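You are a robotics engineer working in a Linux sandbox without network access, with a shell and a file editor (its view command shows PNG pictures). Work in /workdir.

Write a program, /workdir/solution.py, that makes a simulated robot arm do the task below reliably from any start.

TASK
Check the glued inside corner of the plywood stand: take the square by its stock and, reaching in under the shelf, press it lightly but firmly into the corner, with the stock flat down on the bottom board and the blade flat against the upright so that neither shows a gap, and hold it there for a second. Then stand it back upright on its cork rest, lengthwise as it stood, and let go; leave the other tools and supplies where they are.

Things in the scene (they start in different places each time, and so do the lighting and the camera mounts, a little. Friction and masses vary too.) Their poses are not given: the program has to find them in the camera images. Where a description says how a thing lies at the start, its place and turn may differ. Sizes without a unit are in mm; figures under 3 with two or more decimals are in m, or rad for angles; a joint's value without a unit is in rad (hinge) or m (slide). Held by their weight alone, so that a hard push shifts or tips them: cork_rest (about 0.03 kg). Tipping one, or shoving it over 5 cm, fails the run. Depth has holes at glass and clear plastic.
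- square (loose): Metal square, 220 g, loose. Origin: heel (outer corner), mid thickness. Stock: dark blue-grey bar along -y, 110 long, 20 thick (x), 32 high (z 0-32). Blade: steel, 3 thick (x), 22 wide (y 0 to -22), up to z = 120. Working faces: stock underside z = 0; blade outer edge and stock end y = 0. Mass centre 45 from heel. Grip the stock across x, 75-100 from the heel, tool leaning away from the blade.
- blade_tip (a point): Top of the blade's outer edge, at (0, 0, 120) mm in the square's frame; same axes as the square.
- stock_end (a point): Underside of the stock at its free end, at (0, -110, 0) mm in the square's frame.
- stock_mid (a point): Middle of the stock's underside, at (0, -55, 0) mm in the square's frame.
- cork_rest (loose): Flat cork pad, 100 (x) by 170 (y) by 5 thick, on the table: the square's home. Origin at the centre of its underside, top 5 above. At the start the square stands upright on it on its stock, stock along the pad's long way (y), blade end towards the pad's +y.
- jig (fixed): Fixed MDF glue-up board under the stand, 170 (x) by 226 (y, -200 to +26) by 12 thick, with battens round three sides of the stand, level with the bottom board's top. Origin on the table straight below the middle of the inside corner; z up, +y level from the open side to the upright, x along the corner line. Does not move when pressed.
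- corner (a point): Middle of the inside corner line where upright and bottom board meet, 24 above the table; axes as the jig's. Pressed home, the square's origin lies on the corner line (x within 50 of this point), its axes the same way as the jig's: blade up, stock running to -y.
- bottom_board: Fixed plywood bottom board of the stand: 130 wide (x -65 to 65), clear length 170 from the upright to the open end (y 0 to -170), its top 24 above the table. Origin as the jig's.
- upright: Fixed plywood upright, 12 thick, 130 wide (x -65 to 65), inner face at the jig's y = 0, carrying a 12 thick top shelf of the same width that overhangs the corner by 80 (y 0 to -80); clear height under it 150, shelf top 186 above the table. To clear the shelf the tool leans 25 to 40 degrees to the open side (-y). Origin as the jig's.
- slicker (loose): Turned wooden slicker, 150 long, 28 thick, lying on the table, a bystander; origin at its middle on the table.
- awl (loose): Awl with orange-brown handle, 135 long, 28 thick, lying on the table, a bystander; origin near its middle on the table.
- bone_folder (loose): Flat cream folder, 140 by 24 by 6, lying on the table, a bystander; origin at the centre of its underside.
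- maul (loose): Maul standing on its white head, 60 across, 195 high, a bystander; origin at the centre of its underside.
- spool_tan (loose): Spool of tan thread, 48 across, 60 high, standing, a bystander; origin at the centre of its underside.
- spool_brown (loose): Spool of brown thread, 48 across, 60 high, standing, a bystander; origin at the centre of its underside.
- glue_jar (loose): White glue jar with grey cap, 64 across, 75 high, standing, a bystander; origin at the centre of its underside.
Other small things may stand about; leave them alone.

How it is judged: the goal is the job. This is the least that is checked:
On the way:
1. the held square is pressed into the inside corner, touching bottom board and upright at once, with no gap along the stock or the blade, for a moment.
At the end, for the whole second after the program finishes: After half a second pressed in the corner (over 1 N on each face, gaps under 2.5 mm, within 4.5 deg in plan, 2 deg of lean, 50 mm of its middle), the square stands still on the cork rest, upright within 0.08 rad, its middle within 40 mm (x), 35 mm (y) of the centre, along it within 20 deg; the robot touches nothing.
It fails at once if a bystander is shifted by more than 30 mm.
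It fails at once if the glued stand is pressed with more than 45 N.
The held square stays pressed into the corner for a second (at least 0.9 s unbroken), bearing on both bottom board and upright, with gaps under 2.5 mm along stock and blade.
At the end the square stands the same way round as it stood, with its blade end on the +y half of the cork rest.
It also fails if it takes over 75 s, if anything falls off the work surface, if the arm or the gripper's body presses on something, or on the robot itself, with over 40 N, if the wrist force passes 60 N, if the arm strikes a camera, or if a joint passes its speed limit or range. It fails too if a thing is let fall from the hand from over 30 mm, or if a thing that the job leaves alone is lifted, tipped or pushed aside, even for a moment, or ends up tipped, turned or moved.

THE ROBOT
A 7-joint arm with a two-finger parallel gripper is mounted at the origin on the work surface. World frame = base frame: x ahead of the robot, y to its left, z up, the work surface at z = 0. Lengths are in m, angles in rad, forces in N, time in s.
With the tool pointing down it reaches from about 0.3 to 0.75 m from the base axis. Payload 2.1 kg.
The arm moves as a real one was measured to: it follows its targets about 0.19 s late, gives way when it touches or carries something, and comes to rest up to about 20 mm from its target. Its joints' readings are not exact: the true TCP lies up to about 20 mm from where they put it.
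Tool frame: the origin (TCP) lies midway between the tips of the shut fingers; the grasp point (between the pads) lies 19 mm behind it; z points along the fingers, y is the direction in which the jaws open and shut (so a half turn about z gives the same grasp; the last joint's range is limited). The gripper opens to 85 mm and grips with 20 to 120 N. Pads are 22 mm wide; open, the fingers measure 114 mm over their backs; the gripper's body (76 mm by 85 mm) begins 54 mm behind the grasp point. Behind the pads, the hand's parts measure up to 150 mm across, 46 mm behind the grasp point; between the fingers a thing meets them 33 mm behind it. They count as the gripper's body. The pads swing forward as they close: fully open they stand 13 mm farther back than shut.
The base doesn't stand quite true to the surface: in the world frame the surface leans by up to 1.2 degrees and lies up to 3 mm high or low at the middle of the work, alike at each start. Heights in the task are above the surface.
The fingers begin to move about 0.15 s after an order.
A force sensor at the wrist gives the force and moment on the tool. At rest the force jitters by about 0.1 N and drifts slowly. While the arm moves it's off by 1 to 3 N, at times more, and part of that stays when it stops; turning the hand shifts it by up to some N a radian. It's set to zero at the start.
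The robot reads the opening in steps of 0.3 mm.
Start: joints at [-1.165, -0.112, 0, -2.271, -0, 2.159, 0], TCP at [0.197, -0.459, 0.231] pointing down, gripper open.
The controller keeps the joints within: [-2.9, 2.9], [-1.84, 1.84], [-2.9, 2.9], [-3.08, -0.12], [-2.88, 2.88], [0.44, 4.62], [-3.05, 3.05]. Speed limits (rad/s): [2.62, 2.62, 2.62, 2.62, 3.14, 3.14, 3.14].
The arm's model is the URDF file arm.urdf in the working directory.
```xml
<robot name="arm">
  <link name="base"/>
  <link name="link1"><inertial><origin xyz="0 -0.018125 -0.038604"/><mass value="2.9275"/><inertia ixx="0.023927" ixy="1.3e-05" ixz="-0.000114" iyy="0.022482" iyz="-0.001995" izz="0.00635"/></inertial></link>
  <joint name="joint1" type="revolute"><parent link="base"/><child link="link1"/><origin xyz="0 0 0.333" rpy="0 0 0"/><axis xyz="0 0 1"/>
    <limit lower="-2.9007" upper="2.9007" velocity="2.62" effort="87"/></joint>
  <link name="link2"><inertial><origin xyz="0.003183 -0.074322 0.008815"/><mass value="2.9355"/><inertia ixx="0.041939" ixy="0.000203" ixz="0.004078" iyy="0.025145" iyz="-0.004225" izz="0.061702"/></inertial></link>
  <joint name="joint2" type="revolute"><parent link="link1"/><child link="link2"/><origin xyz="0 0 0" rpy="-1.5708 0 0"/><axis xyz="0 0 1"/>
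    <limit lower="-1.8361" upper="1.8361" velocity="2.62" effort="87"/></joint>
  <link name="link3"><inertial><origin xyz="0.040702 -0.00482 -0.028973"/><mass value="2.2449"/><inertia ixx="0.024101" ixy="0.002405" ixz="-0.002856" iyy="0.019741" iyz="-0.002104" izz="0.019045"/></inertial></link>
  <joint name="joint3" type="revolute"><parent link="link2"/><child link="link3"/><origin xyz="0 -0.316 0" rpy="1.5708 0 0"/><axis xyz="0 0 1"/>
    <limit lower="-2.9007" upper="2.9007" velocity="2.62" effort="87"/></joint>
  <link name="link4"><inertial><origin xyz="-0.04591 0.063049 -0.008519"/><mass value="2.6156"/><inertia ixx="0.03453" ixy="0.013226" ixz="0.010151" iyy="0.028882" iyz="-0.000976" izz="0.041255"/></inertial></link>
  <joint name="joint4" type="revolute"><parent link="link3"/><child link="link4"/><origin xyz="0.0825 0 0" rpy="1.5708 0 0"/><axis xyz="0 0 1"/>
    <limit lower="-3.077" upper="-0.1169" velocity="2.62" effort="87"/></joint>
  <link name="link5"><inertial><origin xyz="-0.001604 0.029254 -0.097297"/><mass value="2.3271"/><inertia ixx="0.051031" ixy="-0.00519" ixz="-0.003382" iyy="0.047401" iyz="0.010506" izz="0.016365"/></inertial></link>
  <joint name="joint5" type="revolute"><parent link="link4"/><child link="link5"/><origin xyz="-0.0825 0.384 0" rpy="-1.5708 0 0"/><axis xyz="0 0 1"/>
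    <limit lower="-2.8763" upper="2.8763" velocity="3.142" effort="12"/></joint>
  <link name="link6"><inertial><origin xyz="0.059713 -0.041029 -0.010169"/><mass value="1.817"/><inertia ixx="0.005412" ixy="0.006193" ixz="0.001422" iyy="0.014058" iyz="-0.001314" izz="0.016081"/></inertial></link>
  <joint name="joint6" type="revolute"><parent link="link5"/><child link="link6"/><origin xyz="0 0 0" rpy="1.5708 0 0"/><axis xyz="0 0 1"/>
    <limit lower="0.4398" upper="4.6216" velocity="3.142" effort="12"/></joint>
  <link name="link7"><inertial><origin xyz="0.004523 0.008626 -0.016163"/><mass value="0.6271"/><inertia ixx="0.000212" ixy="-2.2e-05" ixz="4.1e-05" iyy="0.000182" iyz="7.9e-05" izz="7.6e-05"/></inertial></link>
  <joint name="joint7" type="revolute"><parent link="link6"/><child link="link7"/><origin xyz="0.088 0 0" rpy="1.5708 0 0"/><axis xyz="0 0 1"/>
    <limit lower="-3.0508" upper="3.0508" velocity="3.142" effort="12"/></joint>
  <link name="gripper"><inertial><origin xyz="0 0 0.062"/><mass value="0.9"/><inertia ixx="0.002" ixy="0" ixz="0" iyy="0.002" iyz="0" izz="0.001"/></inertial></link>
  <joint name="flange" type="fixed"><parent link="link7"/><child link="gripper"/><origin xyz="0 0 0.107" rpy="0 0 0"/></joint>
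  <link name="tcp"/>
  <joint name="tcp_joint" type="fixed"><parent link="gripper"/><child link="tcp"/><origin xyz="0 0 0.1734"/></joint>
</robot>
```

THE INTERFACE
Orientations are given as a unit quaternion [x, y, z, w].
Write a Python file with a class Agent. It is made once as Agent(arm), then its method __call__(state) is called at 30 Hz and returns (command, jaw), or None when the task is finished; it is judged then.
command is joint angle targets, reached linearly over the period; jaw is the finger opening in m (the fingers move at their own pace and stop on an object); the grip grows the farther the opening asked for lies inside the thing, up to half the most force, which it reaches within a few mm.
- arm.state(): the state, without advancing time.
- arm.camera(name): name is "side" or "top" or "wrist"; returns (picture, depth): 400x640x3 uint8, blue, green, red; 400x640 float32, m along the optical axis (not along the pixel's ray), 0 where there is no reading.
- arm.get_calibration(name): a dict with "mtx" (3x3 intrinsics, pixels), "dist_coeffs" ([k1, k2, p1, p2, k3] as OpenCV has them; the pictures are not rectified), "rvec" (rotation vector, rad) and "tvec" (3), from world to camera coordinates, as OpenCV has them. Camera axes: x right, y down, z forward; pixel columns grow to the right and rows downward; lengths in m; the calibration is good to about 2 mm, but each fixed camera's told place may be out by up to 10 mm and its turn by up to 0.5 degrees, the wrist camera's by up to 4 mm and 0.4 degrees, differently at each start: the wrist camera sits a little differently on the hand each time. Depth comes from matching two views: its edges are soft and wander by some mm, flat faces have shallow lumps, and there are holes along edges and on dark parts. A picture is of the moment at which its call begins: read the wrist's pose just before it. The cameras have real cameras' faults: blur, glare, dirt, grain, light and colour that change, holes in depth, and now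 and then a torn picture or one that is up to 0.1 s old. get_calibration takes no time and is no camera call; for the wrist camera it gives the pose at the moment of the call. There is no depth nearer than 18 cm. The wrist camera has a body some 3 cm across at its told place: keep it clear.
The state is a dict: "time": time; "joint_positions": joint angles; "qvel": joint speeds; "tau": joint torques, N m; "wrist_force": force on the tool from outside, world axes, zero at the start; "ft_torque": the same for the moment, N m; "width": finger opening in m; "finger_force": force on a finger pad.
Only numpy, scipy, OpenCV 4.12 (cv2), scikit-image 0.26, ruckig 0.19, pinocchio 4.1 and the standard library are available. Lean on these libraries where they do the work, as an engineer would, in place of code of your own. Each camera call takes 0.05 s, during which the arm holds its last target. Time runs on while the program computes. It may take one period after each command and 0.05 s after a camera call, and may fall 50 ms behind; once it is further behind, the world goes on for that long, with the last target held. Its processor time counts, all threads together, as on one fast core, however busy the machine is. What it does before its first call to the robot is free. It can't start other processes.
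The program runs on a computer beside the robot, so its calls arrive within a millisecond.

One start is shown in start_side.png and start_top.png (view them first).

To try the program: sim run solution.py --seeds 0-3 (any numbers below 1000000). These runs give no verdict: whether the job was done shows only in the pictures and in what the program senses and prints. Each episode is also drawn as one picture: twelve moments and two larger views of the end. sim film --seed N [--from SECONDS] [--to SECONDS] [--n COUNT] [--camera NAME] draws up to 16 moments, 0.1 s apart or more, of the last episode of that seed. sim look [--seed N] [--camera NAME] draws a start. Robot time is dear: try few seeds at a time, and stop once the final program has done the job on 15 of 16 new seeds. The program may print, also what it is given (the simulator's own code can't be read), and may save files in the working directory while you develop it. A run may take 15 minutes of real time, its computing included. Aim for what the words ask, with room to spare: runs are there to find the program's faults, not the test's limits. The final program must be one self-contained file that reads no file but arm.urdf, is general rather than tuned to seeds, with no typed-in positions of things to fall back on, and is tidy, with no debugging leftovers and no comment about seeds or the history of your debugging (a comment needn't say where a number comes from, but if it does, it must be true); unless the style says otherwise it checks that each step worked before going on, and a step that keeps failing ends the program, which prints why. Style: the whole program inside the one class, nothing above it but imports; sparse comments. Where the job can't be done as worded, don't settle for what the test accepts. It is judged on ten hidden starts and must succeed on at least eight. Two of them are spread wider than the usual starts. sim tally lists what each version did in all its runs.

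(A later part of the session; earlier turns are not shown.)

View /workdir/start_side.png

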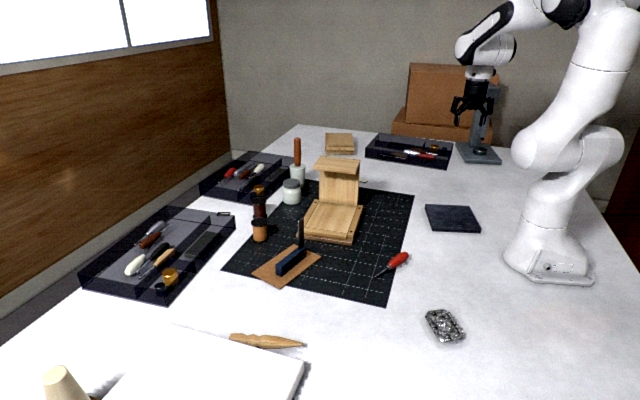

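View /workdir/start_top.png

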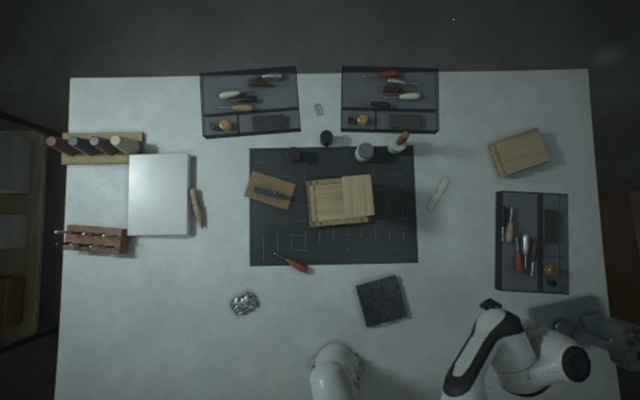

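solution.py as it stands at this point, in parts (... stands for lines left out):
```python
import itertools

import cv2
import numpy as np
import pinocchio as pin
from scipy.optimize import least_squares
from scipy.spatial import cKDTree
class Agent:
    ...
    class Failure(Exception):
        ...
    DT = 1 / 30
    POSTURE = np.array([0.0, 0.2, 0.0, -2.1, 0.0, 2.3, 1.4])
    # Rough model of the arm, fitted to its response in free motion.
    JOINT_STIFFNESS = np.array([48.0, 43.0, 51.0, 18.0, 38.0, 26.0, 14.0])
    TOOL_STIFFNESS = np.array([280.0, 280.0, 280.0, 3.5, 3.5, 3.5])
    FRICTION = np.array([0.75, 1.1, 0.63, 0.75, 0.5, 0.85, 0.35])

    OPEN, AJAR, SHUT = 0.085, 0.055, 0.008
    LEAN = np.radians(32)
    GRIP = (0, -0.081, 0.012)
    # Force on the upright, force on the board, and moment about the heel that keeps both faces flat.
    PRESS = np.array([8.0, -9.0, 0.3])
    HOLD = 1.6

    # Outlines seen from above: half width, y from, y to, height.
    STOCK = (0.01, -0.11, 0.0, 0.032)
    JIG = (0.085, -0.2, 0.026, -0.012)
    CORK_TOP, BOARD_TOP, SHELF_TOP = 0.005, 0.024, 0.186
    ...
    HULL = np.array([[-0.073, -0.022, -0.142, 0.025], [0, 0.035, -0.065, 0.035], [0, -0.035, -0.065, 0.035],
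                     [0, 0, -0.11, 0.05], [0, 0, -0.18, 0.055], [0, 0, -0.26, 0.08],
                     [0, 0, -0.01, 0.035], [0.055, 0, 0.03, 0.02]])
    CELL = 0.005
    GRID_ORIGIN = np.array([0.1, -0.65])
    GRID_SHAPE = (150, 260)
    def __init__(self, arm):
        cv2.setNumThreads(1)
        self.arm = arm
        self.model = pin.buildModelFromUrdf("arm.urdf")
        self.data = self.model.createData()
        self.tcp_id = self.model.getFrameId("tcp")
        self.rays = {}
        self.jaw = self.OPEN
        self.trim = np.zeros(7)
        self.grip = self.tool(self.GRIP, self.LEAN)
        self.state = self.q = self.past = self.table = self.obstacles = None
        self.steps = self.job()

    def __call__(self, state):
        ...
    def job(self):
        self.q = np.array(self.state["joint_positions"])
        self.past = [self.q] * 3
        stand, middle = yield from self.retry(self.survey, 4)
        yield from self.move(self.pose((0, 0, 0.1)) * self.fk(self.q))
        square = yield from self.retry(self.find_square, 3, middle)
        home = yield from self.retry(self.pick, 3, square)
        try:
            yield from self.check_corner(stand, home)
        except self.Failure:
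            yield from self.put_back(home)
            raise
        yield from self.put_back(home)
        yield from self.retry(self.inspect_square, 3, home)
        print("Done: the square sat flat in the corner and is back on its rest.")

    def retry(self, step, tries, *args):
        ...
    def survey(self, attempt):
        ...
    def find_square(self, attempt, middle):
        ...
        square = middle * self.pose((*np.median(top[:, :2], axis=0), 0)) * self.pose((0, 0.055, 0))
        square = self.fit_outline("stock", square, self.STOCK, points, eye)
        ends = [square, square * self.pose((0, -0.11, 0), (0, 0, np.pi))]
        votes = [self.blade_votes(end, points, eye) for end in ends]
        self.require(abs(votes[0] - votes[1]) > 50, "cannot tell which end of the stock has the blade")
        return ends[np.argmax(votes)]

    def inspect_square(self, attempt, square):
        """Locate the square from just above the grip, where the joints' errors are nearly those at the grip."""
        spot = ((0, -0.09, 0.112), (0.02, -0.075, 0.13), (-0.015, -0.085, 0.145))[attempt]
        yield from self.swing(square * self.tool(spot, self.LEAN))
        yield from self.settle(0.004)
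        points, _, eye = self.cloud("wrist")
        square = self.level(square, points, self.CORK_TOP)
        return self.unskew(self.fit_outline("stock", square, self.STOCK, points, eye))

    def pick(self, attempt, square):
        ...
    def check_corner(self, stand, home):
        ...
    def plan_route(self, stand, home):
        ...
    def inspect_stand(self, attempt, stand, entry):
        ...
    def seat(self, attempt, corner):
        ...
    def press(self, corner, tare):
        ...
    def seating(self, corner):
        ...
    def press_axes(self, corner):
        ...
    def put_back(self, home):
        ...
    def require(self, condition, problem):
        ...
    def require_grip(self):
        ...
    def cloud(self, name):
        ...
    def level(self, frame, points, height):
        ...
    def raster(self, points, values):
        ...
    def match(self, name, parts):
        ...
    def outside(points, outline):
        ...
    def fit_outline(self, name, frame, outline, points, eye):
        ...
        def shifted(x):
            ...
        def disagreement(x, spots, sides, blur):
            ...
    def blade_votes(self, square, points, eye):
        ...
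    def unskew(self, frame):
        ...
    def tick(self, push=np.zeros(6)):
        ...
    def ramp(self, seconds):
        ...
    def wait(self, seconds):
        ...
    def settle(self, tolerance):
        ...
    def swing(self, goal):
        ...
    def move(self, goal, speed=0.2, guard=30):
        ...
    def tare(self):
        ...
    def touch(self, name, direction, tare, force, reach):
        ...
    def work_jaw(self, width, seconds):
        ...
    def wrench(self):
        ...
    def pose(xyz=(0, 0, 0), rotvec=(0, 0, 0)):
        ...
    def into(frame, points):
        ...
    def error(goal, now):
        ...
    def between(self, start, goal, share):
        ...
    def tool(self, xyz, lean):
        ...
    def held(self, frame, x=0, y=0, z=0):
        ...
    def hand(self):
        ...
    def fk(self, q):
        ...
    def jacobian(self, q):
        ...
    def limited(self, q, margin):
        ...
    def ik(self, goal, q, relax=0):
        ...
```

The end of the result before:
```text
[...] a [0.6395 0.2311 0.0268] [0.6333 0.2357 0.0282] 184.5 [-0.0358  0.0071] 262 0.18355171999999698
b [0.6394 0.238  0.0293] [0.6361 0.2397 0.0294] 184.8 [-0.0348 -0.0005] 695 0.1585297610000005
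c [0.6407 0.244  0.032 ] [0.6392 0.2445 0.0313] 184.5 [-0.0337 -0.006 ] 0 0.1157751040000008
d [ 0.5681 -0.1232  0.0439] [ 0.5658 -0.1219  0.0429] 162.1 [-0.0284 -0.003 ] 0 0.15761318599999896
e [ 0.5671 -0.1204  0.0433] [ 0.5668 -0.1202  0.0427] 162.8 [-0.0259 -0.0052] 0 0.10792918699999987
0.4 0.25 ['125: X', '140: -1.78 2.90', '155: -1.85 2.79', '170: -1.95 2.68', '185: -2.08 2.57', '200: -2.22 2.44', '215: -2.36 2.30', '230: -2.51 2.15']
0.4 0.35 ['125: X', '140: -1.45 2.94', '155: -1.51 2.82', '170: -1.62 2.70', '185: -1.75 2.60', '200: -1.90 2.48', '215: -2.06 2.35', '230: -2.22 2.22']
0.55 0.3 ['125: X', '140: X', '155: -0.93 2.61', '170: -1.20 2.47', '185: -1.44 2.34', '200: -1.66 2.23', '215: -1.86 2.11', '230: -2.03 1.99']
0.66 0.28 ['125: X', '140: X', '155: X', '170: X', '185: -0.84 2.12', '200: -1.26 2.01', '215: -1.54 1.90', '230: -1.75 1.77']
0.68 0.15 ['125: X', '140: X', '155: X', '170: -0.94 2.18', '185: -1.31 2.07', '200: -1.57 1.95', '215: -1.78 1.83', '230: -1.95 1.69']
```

```bash
cd /workdir; python3 - <<'E'
s=open('solution.py').read()
s=s.replace("LEAN = np.radians(32)","LEANS = np.radians([32, 29, 26])")
s=s.replace("""        self.grip = self.tool(self.GRIP, self.LEAN)
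        self.state = self.q = self.past = self.table = self.obstacles = None""","""        self.state = self.q = self.past = self.table = self.obstacles = self.lean = self.grip = None""")
s=s.replace("""        home = yield from self.retry(self.pick""","""        self.choose_grip(square)
        home = yield from self.retry(self.pick""")
s=s.replace("self.tool(spot, self.LEAN)","self.tool(spot, self.lean)").replace("((0, -0.09, 0.112), (0.02, -0.075, 0.13), (-0.015, -0.085, 0.145))","((0, -0.081, 0.118), (0.02, -0.06, 0.135), (-0.01, -0.07, 0.15))")
s=s.replace("""    def inspect_square(""",'''    def choose_grip(self, square):
        """Lean less where the full lean would stretch the elbow nearly straight."""
        for self.lean in self.LEANS:
            self.grip = self.tool(self.GRIP, self.lean)
            with contextlib.suppress(self.Failure):
                if self.ik(self.held(square), self.POSTURE, relax=30)[3] < -1.0:
                    return

    def inspect_square(''').replace("import itertools","import contextlib\nimport itertools")
open('solution.py','w').write(s)
E
cat solution.py wrap.py > dev.py; sim run dev.py --seeds 0
```

```text
seed 0: ran (55.98 s, 1.34 s of it while the program computed)
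  peaks (forces smoothed over 0.04 s; joint_speed as a share of its limit): {'wrist_N': 16.59, 'joint_speed': 0.38}
  printed:
    5.7 stock [648.  153.4  18.3] yaw 184.5 n [-35.3   1. ] moved [ 5.5 -9.4  0.2 -2.8  0.1 78.6]
    votes 562 votes -741 7.8 stock [647.  161.8  19.4] yaw 184.8 n [-30.8  -6.5] moved [-1.   8.4  0.  -0.2 -0.   6. ]
    13.2 route (0.1, 0, 0) width 0.018615 58.55100095272064
    16.6 jig [ 544.5 -200.4   31.1] yaw 162.3 n [-28.7  -2.9] moved [ 19.7 -14.8   0.5  -2.4  -0.2  83.6]
    21.2 touch bottom board 6.3
    22.6 touch upright 12.2
    29.6 seated [ 0.5  0.1 -2.1]
    Trying again: the square does not sit flat and steady in the corner
    33.8 touch bottom board 5.3
    35.4 touch upright 14.7
    42.4 seated [ 0.6  0.2 -0.2]
    51.5 touch cork rest 10.6
    Stopped: the square does not sit flat and steady in the corner
    /workdir/data/r_30817.pkl
seed 0 drawn, picture: /workdir/pics/film_14_0.png
1 run
```

View /workdir/pics/film_14_0.png

```bash
cd /workdir; cat > an.py <<'E'
import pickle,sys,numpy as np,pinocchio as pin,cv2
from solution import Agent
np.set_printoptions(precision=1,suppress=True,linewidth=200,floatmode='fixed',sign=' ')
log,shots,notes=pickle.load(open(sys.argv[1],'rb'));a=Agent(None);a.grip=pin.SE3(notes['grip']) if 'grip' in notes else a.tool(a.GRIP,a.LEANS[0])
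C=pin.SE3(notes.get('corner',notes['home']));H=pin.SE3(notes['home'])
for r in sys.argv[2:]:
  t0,t1,n=map(float,r.split(':'))
  for l in [l for l in log if t0<=l['time']<=t1][::int(n)]:
    a.state=l;F=C if np.linalg.norm(a.hand().translation-H.translation)>.14 else H
    S=F.inverse()*a.hand()*a.grip.inverse();e=a.error(a.hand(),a.fk(l['ref']))
    w=a.wrench()-(notes['tare upright'] if l['tag'] in('press','upright','bottom board','unload') else 0)
    print('%.1f'%l['time'],l['tag'][:5],'sq',S.translation*1e3,pin.log3(S.rotation)*1e3,'err %.1f %.1f'%(np.linalg.norm(e[:3])*1e3,np.linalg.norm(e[3:])*1e3),'F',w[:3]@F.rotation,'Mc',w[3:]@F.rotation*100,'w %.1f %.0f'%(l['width']*1e3,l['finger_force']))
E
python3 an.py data/r_30817.pkl 7.5:32:8 49:54:8
```

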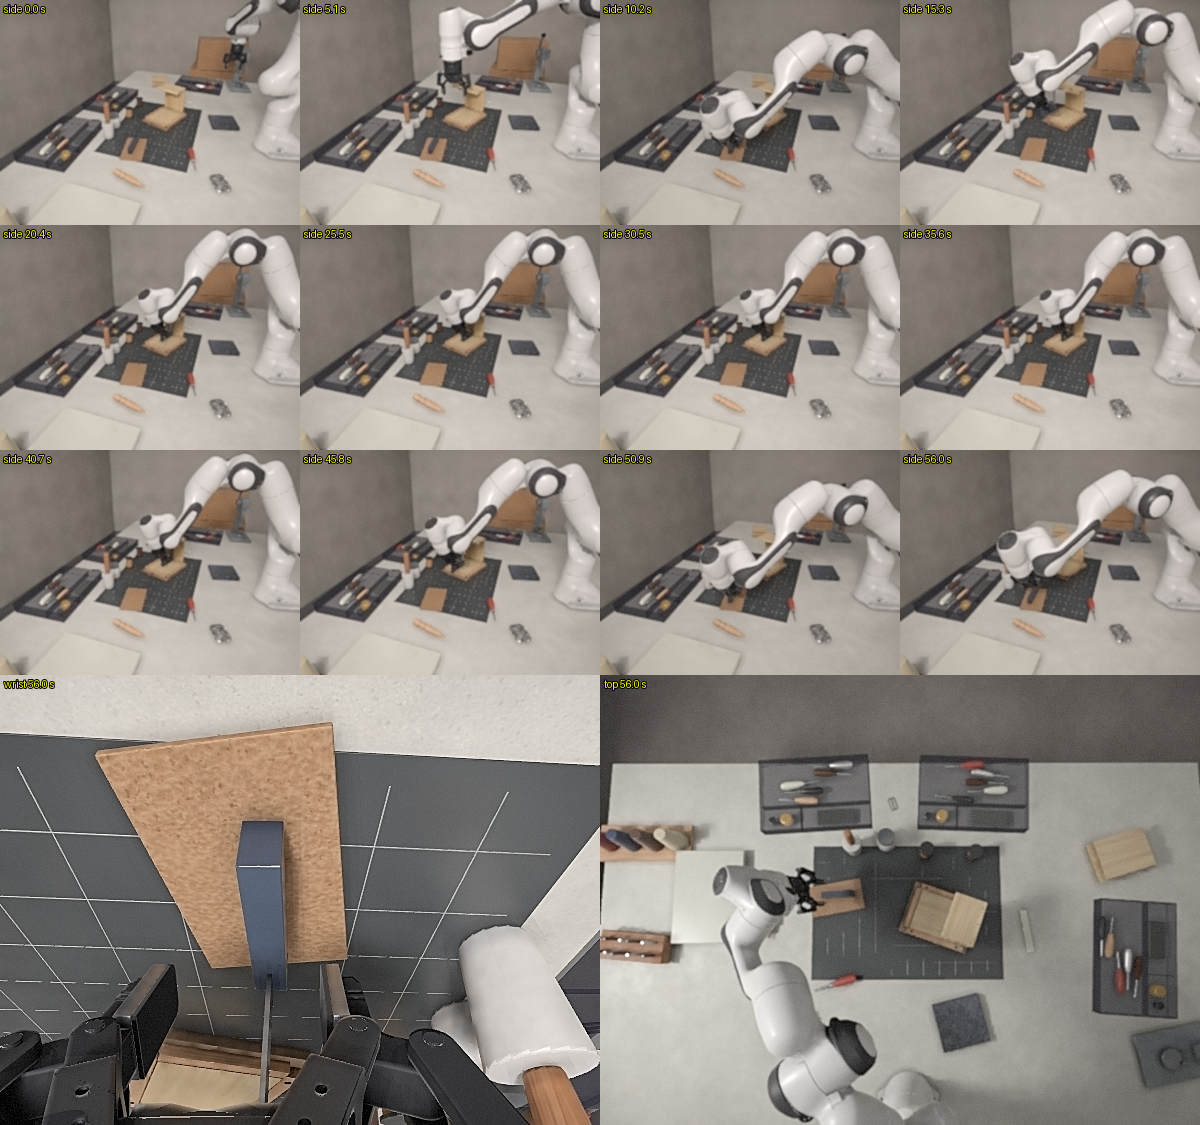

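```text
7.5  sq [ -3.7   8.3 103.9] [  4.8   7.8 -10.9] err 2.1 6.0 F [-0.6  0.6 -0.6] Mc [-71.3   7.1  -1.3] w 84.9 0
7.8  sq [ -3.4   7.8 103.5] [ 5.1  6.9 -9.5] err 2.0 4.5 F [-0.6  0.4 -0.7] Mc [-69.9   7.3  -0.7] w 84.9 0
8.2  sq [ -2.6   8.4 102.8] [ 6.5  5.1 -9.4] err 1.0 2.6 F [-0.6  0.3  0.1] Mc [-70.4   7.5  -0.5] w 79.6 0
8.5  sq [-1.0  6.5 85.8] [ 9.1 -1.3 -0.9] err 0.8 7.3 F [-0.2 -1.1 -0.5] Mc [-74.0   8.1  -1.4] w 55.1 0
8.8  sq [-0.7  2.8 58.6] [ 4.7 -0.0  0.6] err 1.5 4.6 F [-2.0  0.5 -1.1] Mc [-77.3   7.3  -0.6] w 55.1 0
9.0  sq [  0.1   0.7  45.2] [ 0.3  0.2 -0.2] err 0.4 1.5 F [-0.2  0.4 -0.7] Mc [-74.9   6.0  -0.1] w 55.1 0
9.3  sq [  0.2   0.6  45.0] [ 0.5  0.1 -0.1] err 0.9 1.6 F [-0.2  0.8 -0.6] Mc [-70.2   3.5  -2.0] w 55.1 0
9.6  sq [  1.1   1.3  39.5] [ 3.7 -2.5  0.4] err 1.5 4.8 F [-0.7  0.6 -0.7] Mc [-70.0   6.5  -1.2] w 55.1 0
9.8  sq [  1.4   0.9  25.1] [ 2.2 -1.4 -1.0] err 1.3 2.6 F [-0.4  0.2 -0.1] Mc [-72.0   6.0  -2.5] w 55.1 0
10.1  sq [ 0.9  0.5  9.7] [ 0.4 -0.3 -1.7] err 0.8 0.7 F [-0.5  0.5 -0.9] Mc [-73.2   5.4  -2.4] w 55.1 0
10.4  sq [ 0.1  0.2  0.9] [-0.4 -0.0 -0.9] err 0.2 1.1 F [-0.4  0.5 -0.8] Mc [-72.8   4.1  -0.5] w 55.1 0
10.6  sq [ 0.2  0.3 -0.2] [ 0.0 -0.5 -0.5] err 0.3 1.4 F [-0.2  0.5 -0.8] Mc [-73.0   5.5  -1.4] w 55.1 0
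10.9  sq [ 0.2  0.1 -0.2] [-0.0 -0.5 -0.2] err 0.3 1.7 F [-0.6  0.3 -0.6] Mc [-73.1   6.7  -1.2] w 55.1 0
11.2  sq [ 0.2  0.2 -0.2] [-0.0 -0.5 -0.2] err 0.3 1.7 F [-0.1  0.4 -0.8] Mc [-71.9   6.9  -1.7] w 44.6 0
11.4  sq [ 0.2  0.1 -0.2] [-0.0 -0.4 -0.2] err 0.3 1.7 F [-0.3  0.5 -0.8] Mc [-72.6   4.7  -1.9] w 33.9 0
11.7  sq [ 0.2  0.1 -0.2] [-0.0 -0.4 -0.2] err 0.3 1.6 F [-0.2  0.3 -0.5] Mc [-70.6   4.8  -1.8] w 23.2 0
12.0  sq [ 0.0 -0.0 -0.0] [ 0.0 -0.1  0.1] err 0.5 1.7 F [-0.1  0.5  0.3] Mc [-59.4  -2.6  -5.3] w 18.6 59
12.2  sq [ 0.0  0.0 -0.0] [ 0.0 -0.0  0.0] err 0.5 1.7 F [-0.1  0.3  0.1] Mc [-57.9  -0.8  -5.7] w 18.6 59
12.5  sq [ 0.0  0.0 -0.0] [ 0.0 -0.0  0.0] err 0.3 1.6 F [-0.1  0.1  0.2] Mc [-59.7  -2.2  -7.0] w 18.6 59
12.8  sq [-0.7 -0.5  1.6] [-1.5  2.2 -0.0] err 5.1 2.7 F [-0.2  0.2 -3.8] Mc [-118.5    7.3   -1.4] w 18.6 59
13.0  sq [-1.3 -1.3 11.6] [-2.9  5.8 -4.9] err 3.1 8.0 F [-0.5  0.7 -2.2] Mc [-108.3    5.6   -3.1] w 18.6 59
13.3  sq [-0.9 -1.9 12.0] [-3.7  5.0 -4.2] err 4.2 7.5 F [-0.4  0.4 -3.6] Mc [-116.7    8.1   -2.8] w 18.6 59
13.6  sq [-2.2 -1.5 36.7] [-2.1  4.7 -4.9] err 4.0 7.1 F [-0.4  0.5 -4.7] Mc [-118.5    8.7   -2.9] w 18.6 59
13.8  sq [-0.6 -1.0 90.7] [ 0.3  2.1 -3.3] err 2.8 3.9 F [ 0.5  0.9 -2.0] Mc [-109.0    5.4   -2.2] w 18.6 59
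14.1  sq [  15.3 -374.8  107.2] [   3.5    4.5  394.1] err 2.2 3.8 F [-0.4  0.2 -1.4] Mc [-99.6 -35.8  -1.6] w 18.6 59
14.4  sq [  15.1 -374.7  108.4] [   2.1    4.0  393.8] err 1.8 2.7 F [-0.2  0.2 -2.9] Mc [-111.9  -40.9   -3.0] w 18.6 59
14.6  sq [  10.0 -358.4  107.6] [   1.2    3.7  358.4] err 3.0 1.7 F [-0.5 -0.3 -3.1] Mc [-117.3  -30.8   -0.3] w 18.6 59
14.9  sq [  21.2   64.9  118.8] [   0.2   -8.3 -139.6] err 3.8 4.4 F [ 1.1  0.7 -4.0] Mc [-118.6   22.7   -3.1] w 18.6 59
15.2  sq [  46.9  130.1  114.0] [  -0.5  -17.1 -280.1] err 5.3 6.1 F [-0.5 -0.1 -2.7] Mc [-102.6   38.1   -3.3] w 18.6 59
15.4  sq [   7.2 -178.9   94.8] [  3.2 -18.4  -7.3] err 3.9 5.7 F [-1.6  1.0 -2.4] Mc [-106.9   12.9   -0.3] w 18.6 59
15.7  sq [   7.2 -150.0   92.2] [  1.8 -21.3 -71.3] err 1.5 4.5 F [-1.7  0.9 -2.5] Mc [-107.2   24.2    1.5] w 18.6 59
16.0  sq [   7.7 -148.0   91.6] [  0.1 -21.9 -79.1] err 1.7 5.3 F [-0.4 -0.0 -3.2] Mc [-114.5   20.4   -2.6] w 18.6 59
16.2  sq [   7.6 -147.7   91.7] [  0.3 -21.7 -79.7] err 1.4 4.8 F [-0.8  0.5 -3.0] Mc [-112.7   22.6   -0.5] w 18.6 59
16.5  sq [   7.6 -147.3   91.7] [  0.3 -21.6 -80.6] err 1.0 4.0 F [-0.7  0.3 -3.1] Mc [-112.3   23.1   -1.5] w 18.6 59
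16.9  sq [   7.5 -146.9   91.6] [  0.0 -21.4 -81.6] err 1.0 2.7 F [-0.8  0.2 -2.7] Mc [-108.5   19.6   -1.4] w 18.6 59
17.1  sq [   8.3 -140.5   75.7] [ -6.3 -19.1 -72.5] err 2.6 8.3 F [-0.8 -0.6 -2.1] Mc [-109.6   16.7   -3.8] w 18.6 59
17.4  sq [   5.0 -125.2   44.7] [ -4.4  -6.0 -41.3] err 2.6 7.9 F [-0.6  0.5 -4.0] Mc [-110.5   13.7   -1.2] w 18.6 59
17.7  sq [   2.3 -111.8   19.5] [ -2.6   4.4 -13.6] err 2.2 7.9 F [ 0.1  0.3 -3.7] Mc [-112.6    8.9   -0.8] w 18.6 59
17.9  sq [   1.7 -108.9   13.8] [-1.8  7.1 -5.6] err 1.7 7.8 F [-0.9  0.3 -2.7] Mc [-112.8   10.2    1.5] w 18.6 59
18.3  sq [   1.6 -108.9   13.8] [-1.8  6.4 -4.5] err 1.7 6.9 F [-0.9  0.6 -2.8] Mc [-114.0    9.7   -1.1] w 18.6 59
18.6  sq [  -0.5 -103.8   14.7] [ 1.5  6.2 -3.6] err 1.5 4.1 F [-0.4 -0.1 -2.3] Mc [-112.2    8.0   -0.8] w 18.6 59
18.8  sq [ -1.4 -85.5  11.2] [ 3.5  4.4 -3.0] err 2.1 3.2 F [ 0.1 -0.5 -3.7] Mc [-116.5    6.6   -1.3] w 18.6 59
19.1  sq [ -1.2 -58.9  10.4] [ 2.4  3.0 -1.5] err 1.7 1.7 F [-0.4  1.1 -2.9] Mc [-112.7    8.6   -4.1] w 18.6 59
19.4  sq [ -0.6 -32.8   8.2] [ 2.1  0.8  0.0] err 1.4 1.4 F [-0.5  1.0 -3.8] Mc [-111.1    8.1   -1.0] w 18.6 59
19.6  sq [  0.3 -16.5   7.2] [ 1.0 -0.7  0.9] err 0.7 1.5 F [-0.6  0.2 -2.9] Mc [-110.0    9.1   -0.2] w 18.6 59
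19.9  sq [  0.8 -12.6   6.9] [ 0.7 -1.2 -0.0] err 1.0 1.5 F [-0.8  0.4 -3.0] Mc [-114.6    8.5   -1.6] w 18.6 59
20.2  sq [  0.7 -12.6   6.9] [ 0.7 -1.2  0.0] err 1.0 1.4 F [-1.1  0.3 -2.7] Mc [-114.5    9.1   -0.5] w 18.6 59
20.4 botto sq [  0.8 -12.6   6.9] [ 0.7 -1.2  0.0] err 1.0 1.4 F [-0.1 -0.2 -0.1] Mc [ 1.9  0.8 -0.3] w 18.6 59
20.7 botto sq [  0.3 -12.2   5.7] [-0.4 -0.4  0.2] err 2.0 0.6 F [-0.2 -0.2 -0.4] Mc [-0.9  3.2  0.8] w 18.6 59
21.0 botto sq [  0.4 -11.9   1.6] [-0.3 -2.0  2.6] err 1.2 3.3 F [-0.4  0.1 -0.5] Mc [-3.2  2.0 -0.0] w 18.6 59
21.2 uprig sq [  0.6 -11.9   0.6] [-0.2 -1.5  1.5] err 3.3 2.1 F [ 0.1 -0.9  3.6] Mc [56.1 -8.9 -3.7] w 18.6 59
21.5 uprig sq [ -0.5 -10.0   0.5] [-0.2  1.1  0.6] err 3.6 1.3 F [ 0.5 -1.3  3.8] Mc [ 62.5 -13.2  -5.8] w 18.6 59
21.8 uprig sq [-1.0 -8.3  0.4] [ 0.1  2.5  0.4] err 4.0 2.6 F [ 0.4 -2.5  6.6] Mc [ 80.8 -25.3  -9.6] w 18.6 59
22.0 uprig sq [-1.8 -4.8  0.4] [ 0.7  4.8 -1.3] err 4.2 5.1 F [ 0.6 -2.8  9.4] Mc [100.3 -29.9 -12.5] w 18.6 60
22.3 uprig sq [-2.6 -2.1  0.4] [ 0.8  5.3  0.2] err 4.7 5.4 F [ 0.2 -3.7 11.0] Mc [109.1 -27.9 -11.2] w 18.6 60
22.6 uprig sq [-2.8  0.3  0.1] [-1.3  6.3  1.5] err 5.0 6.6 F [-0.2 -5.4 12.1] Mc [ 93.8 -17.1  -6.9] w 18.6 60
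22.8 press sq [-1.1 -1.7  0.2] [-2.3  2.0  5.3] err 1.5 5.7 F [-0.3 -2.7  6.1] Mc [ 69.0 -18.9  -7.8] w 18.6 59
23.1 press sq [-0.6  0.3  0.2] [-1.1  0.9  1.5] err 0.7 1.8 F [-0.1 -5.3 10.2] Mc [ 63.4 -18.7  -2.6] w 18.6 60
23.4 press sq [-0.5  0.5  0.2] [-1.0  0.9  1.2] err 0.4 1.5 F [ 0.2 -8.6 11.6] Mc [ 12.1 -26.3  -6.1] w 18.6 60
23.6 press sq [-0.5  0.6  0.2] [-0.9  0.8  1.1] err 0.4 1.4 F [ 0.3 -9.3 12.5] Mc [  3.7 -30.6  -8.5] w 18.6 60
23.9 press sq [-0.5  0.5  0.2] [-1.0  0.8  1.2] err 0.4 1.4 F [-0.1 -9.2 11.9] Mc [ -4.6 -27.3  -7.1] w 18.6 60
24.2 press sq [-0.5  0.5  0.2] [-1.0  0.9  1.2] err 0.4 1.5 F [-0.0 -9.0  9.9] Mc [-20.3 -18.7  -2.3] w 18.6 60
24.4 press sq [-0.5  0.5  0.2] [-1.1  0.9  1.1] err 0.4 1.4 F [-0.4 -8.6  8.8] Mc [-29.2 -10.3   2.6] w 18.6 60
24.7 press sq [-0.4  0.5  0.2] [-1.5  1.0  0.4] err 0.4 1.1 F [-1.3 -7.9  8.0] Mc [-25.9  14.9  23.2] w 18.6 60
25.0 press sq [-0.4  0.5  0.1] [-1.7  0.9  0.1] err 0.3 1.0 F [-1.8 -8.0  7.9] Mc [-30.8  21.0  28.1] w 18.6 60
25.2 press sq [-0.4  0.5  0.2] [-1.8  1.0  0.0] err 0.4 1.0 F [-1.7 -7.9  8.1] Mc [-26.1  23.4  29.4] w 18.6 60
25.5 press sq [-0.4  0.5  0.2] [-1.8  1.0 -0.0] err 0.3 1.0 F [-1.9 -7.8  8.1] Mc [-20.3  28.1  32.7] w 18.6 60
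25.8 press sq [-0.3  0.5  0.1] [-1.9  0.9 -0.1] err 0.3 1.0 F [-2.0 -8.1  8.3] Mc [-18.7  30.2  35.7] w 18.6 60
26.0 press sq [-0.3  0.5  0.1] [-1.9  1.0 -0.2] err 0.3 1.0 F [-1.9 -7.8  8.6] Mc [-16.1  29.5  35.8] w 18.6 60
26.3 press sq [-0.3  0.5  0.1] [-2.0  0.9 -0.3] err 0.3 1.0 F [-2.1 -7.8  8.4] Mc [-15.1  31.4  34.8] w 18.6 60
26.6 press sq [-0.3  0.5  0.1] [-2.1  1.0 -0.4] err 0.3 1.1 F [-2.1 -7.9  8.7] Mc [-13.2  32.1  37.6] w 18.6 60
26.8 press sq [-0.3  0.5  0.1] [-2.1  1.0 -0.4] err 0.3 1.1 F [-2.0 -8.0  8.9] Mc [-14.5  31.8  37.5] w 18.6 60
27.1 press sq [-0.3  0.5  0.1] [-2.1  1.0 -0.5] err 0.3 1.1 F [-2.1 -8.0  8.8] Mc [-12.2  31.9  39.7] w 18.6 60
27.4 press sq [-0.3  0.5  0.1] [-2.1  1.0 -0.5] err 0.3 1.1 F [-2.0 -7.9  8.9] Mc [-11.2  32.9  39.0] w 18.6 60
27.6 press sq [-0.3  0.5  0.1] [-2.1  0.9 -0.5] err 0.3 1.1 F [-2.1 -7.9  8.8] Mc [-12.6  33.1  41.6] w 18.6 60
27.9 press sq [-0.3  0.5  0.1] [-2.1  1.0 -0.5] err 0.3 1.1 F [-2.2 -7.8  8.9] Mc [-13.0  34.3  41.4] w 18.6 60
28.2 press sq [-0.3  0.5  0.1] [-2.2  1.0 -0.5] err 0.3 1.1 F [-2.2 -7.9  9.1] Mc [-11.2  34.8  39.5] w 18.6 60
28.4 press sq [-0.3  0.5  0.1] [-2.2  1.0 -0.6] err 0.3 1.1 F [-2.2 -8.0  9.1] Mc [-9.0 33.6 41.4] w 18.6 60
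28.7 press sq [-0.3  0.5  0.1] [-2.2  1.0 -0.5] err 0.3 1.1 F [-2.1 -7.9  8.8] Mc [-9.5 34.8 41.5] w 18.6 60
29.0 press sq [-0.3  0.5  0.1] [-2.1  1.0 -0.6] err 0.3 1.2 F [-2.0 -8.2  8.9] Mc [-10.1  35.3  41.6] w 18.6 60
29.2 press sq [-0.3  0.5  0.1] [-2.2  0.9 -0.5] err 0.3 1.1 F [-2.1 -8.0  9.0] Mc [-11.6  33.9  39.8] w 18.6 60
29.5 press sq [-0.3  0.5  0.1] [-2.1  1.0 -0.6] err 0.3 1.1 F [-2.0 -8.1  9.0] Mc [-9.5 33.0 40.8] w 18.6 60
29.9 unloa sq [-0.3  0.5  0.1] [-2.1  1.0 -0.6] err 0.3 1.1 F [-2.1 -8.2  9.0] Mc [-8.4 34.5 41.3] w 18.6 60
30.1 unloa sq [-0.3  0.4  0.1] [-2.1  0.8 -0.2] err 0.3 0.8 F [-3.4 -5.8  7.9] Mc [ 24.6  63.9  52.4] w 18.6 60
30.4 unloa sq [-0.3  0.2  0.1] [-2.2  0.4  0.8] err 0.3 0.9 F [-3.2 -3.4  7.6] Mc [ 74.8  63.2  53.0] w 18.6 60
30.7 unloa sq [ 1.6 -0.7  0.6] [ 2.5 -4.8  1.6] err 5.2 6.3 F [-0.7  1.3  3.5] Mc [ 89.7  19.7  15.1] w 18.6 59
30.9 unloa sq [ 3.4 -9.8  1.3] [-0.9 -9.3  3.5] err 6.5 10.0 F [ 0.2  0.2  0.7] Mc [-2.5  1.2 -1.6] w 18.6 59
31.2 unloa sq [  3.0 -10.8   1.8] [-0.7 -8.5  3.7] err 6.2 9.3 F [ 0.3 -0.0 -0.2] Mc [-1.6  1.3 -1.5] w 18.6 59
31.5 unloa sq [  1.7 -14.9   4.3] [ 0.4 -5.2  1.9] err 3.4 5.6 F [ 0.2 -0.2  0.4] Mc [-3.2  1.5  0.9] w 18.6 59
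31.7 unloa sq [  1.4 -17.0   4.6] [-0.6 -3.9  2.0] err 2.8 4.4 F [ 0.1  0.0 -0.0] Mc [-0.5  0.4  0.1] w 18.6 59
49.0 unloa sq [-0.8  1.4 79.5] [ 4.7 -1.0  2.5] err 1.6 5.4 F [-0.7  0.6  0.7] Mc [-15.3 -42.8   1.8] w 18.6 59
49.3 unloa sq [-0.6  1.0 45.3] [ 1.8  0.4  0.9] err 1.5 2.1 F [ 0.3 -1.3 -0.5] Mc [-19.2 -40.2   0.2] w 18.6 59
49.5 unloa sq [  0.4   0.9  20.1] [-0.3  0.3 -0.4] err 1.1 0.6 F [ 0.3 -0.2  0.1] Mc [-21.4 -41.2  -1.7] w 18.6 59
49.8 unloa sq [-0.5  0.5 10.9] [-0.5  0.5  0.4] err 0.7 0.8 F [-0.1 -0.2 -0.3] Mc [-19.1 -41.5   2.4] w 18.6 59
50.1 unloa sq [-0.4  0.2 10.6] [-0.5  0.4  0.9] err 0.7 1.1 F [ 0.1 -0.2 -0.4] Mc [-15.1 -43.4  -0.6] w 18.6 59
50.3 cork  sq [-0.3 -0.2 10.5] [-0.5  0.4  1.4] err 0.6 1.5 F [-0.5  0.2 -2.9] Mc [-114.3    7.5   -2.0] w 18.6 59
50.6 cork  sq [ 0.8  0.6  7.9] [ 2.0 -3.3  1.4] err 1.1 4.1 F [ 0.1 -0.2 -2.8] Mc [-116.7    5.6   -3.4] w 18.6 59
50.9 cork  sq [ 0.3  0.4  5.1] [ 2.1 -2.1  1.5] err 0.8 3.3 F [ 0.1 -0.1 -2.6] Mc [-114.8    7.2   -2.6] w 18.6 59
51.1 cork  sq [ 0.4  0.4  1.5] [ 2.3 -1.7  1.6] err 0.6 3.2 F [ 0.2 -0.0 -3.1] Mc [-117.4    6.9   -4.1] w 18.6 59
51.4 cork  sq [-0.2  0.0  0.1] [ 1.5 -0.0  1.3] err 2.0 2.0 F [ 0.3 -0.1 -0.2] Mc [-74.6 -11.6 -13.2] w 18.6 59
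51.7 after sq [-0.3  0.0  0.1] [ 1.5  0.8  0.3] err 4.0 1.8 F [ 0.0 -0.2  0.2] Mc [-84.4  -5.4  -7.2] w 18.6 59
51.9 after sq [-0.3  0.0  0.0] [ 1.6  0.7  0.3] err 3.9 1.7 F [ 0.3 -0.3  2.7] Mc [-43.7 -10.8  -9.2] w 18.6 59
52.2 after sq [-0.2  0.1 -0.0] [ 1.6  0.6  0.2] err 3.9 1.8 F [ 0.4 -0.6  3.9] Mc [-33.8 -17.2 -14.0] w 18.6 59
52.5 after sq [ 0.9  0.9 -6.4] [ 3.7 -3.6  2.5] err 3.0 5.7 F [-0.2  0.8 -0.9] Mc [-75.7   4.2  -0.3] w 30.1 0
52.7 after sq [-1.4 -0.3 -4.8] [ 1.0  1.3  2.4] err 1.5 2.9 F [-0.4  0.4 -1.0] Mc [-72.7   2.8  -3.4] w 43.1 0
53.0 after sq [-1.3 -0.3 -4.8] [ 1.1  1.2  2.3] err 1.5 2.9 F [-0.3  0.2 -0.8] Mc [-72.6   3.2  -1.0] w 54.8 0
53.3 after sq [-1.4 -0.3 -4.8] [ 1.1  1.3  2.5] err 1.5 3.0 F [-0.5  0.6 -0.4] Mc [-71.3   4.6  -1.9] w 55.1 0
53.5 after sq [-2.1 -0.8 -3.2] [-0.4  3.4  2.4] err 3.5 4.2 F [-0.6  0.9 -1.8] Mc [-72.2   2.2  -1.7] w 55.1 0
53.8 after sq [-2.2 -3.3 14.9] [-3.2  7.3 -5.2] err 2.9 9.5 F [-0.2  0.4 -1.5] Mc [-70.3   5.1  -0.9] w 55.1 0
```

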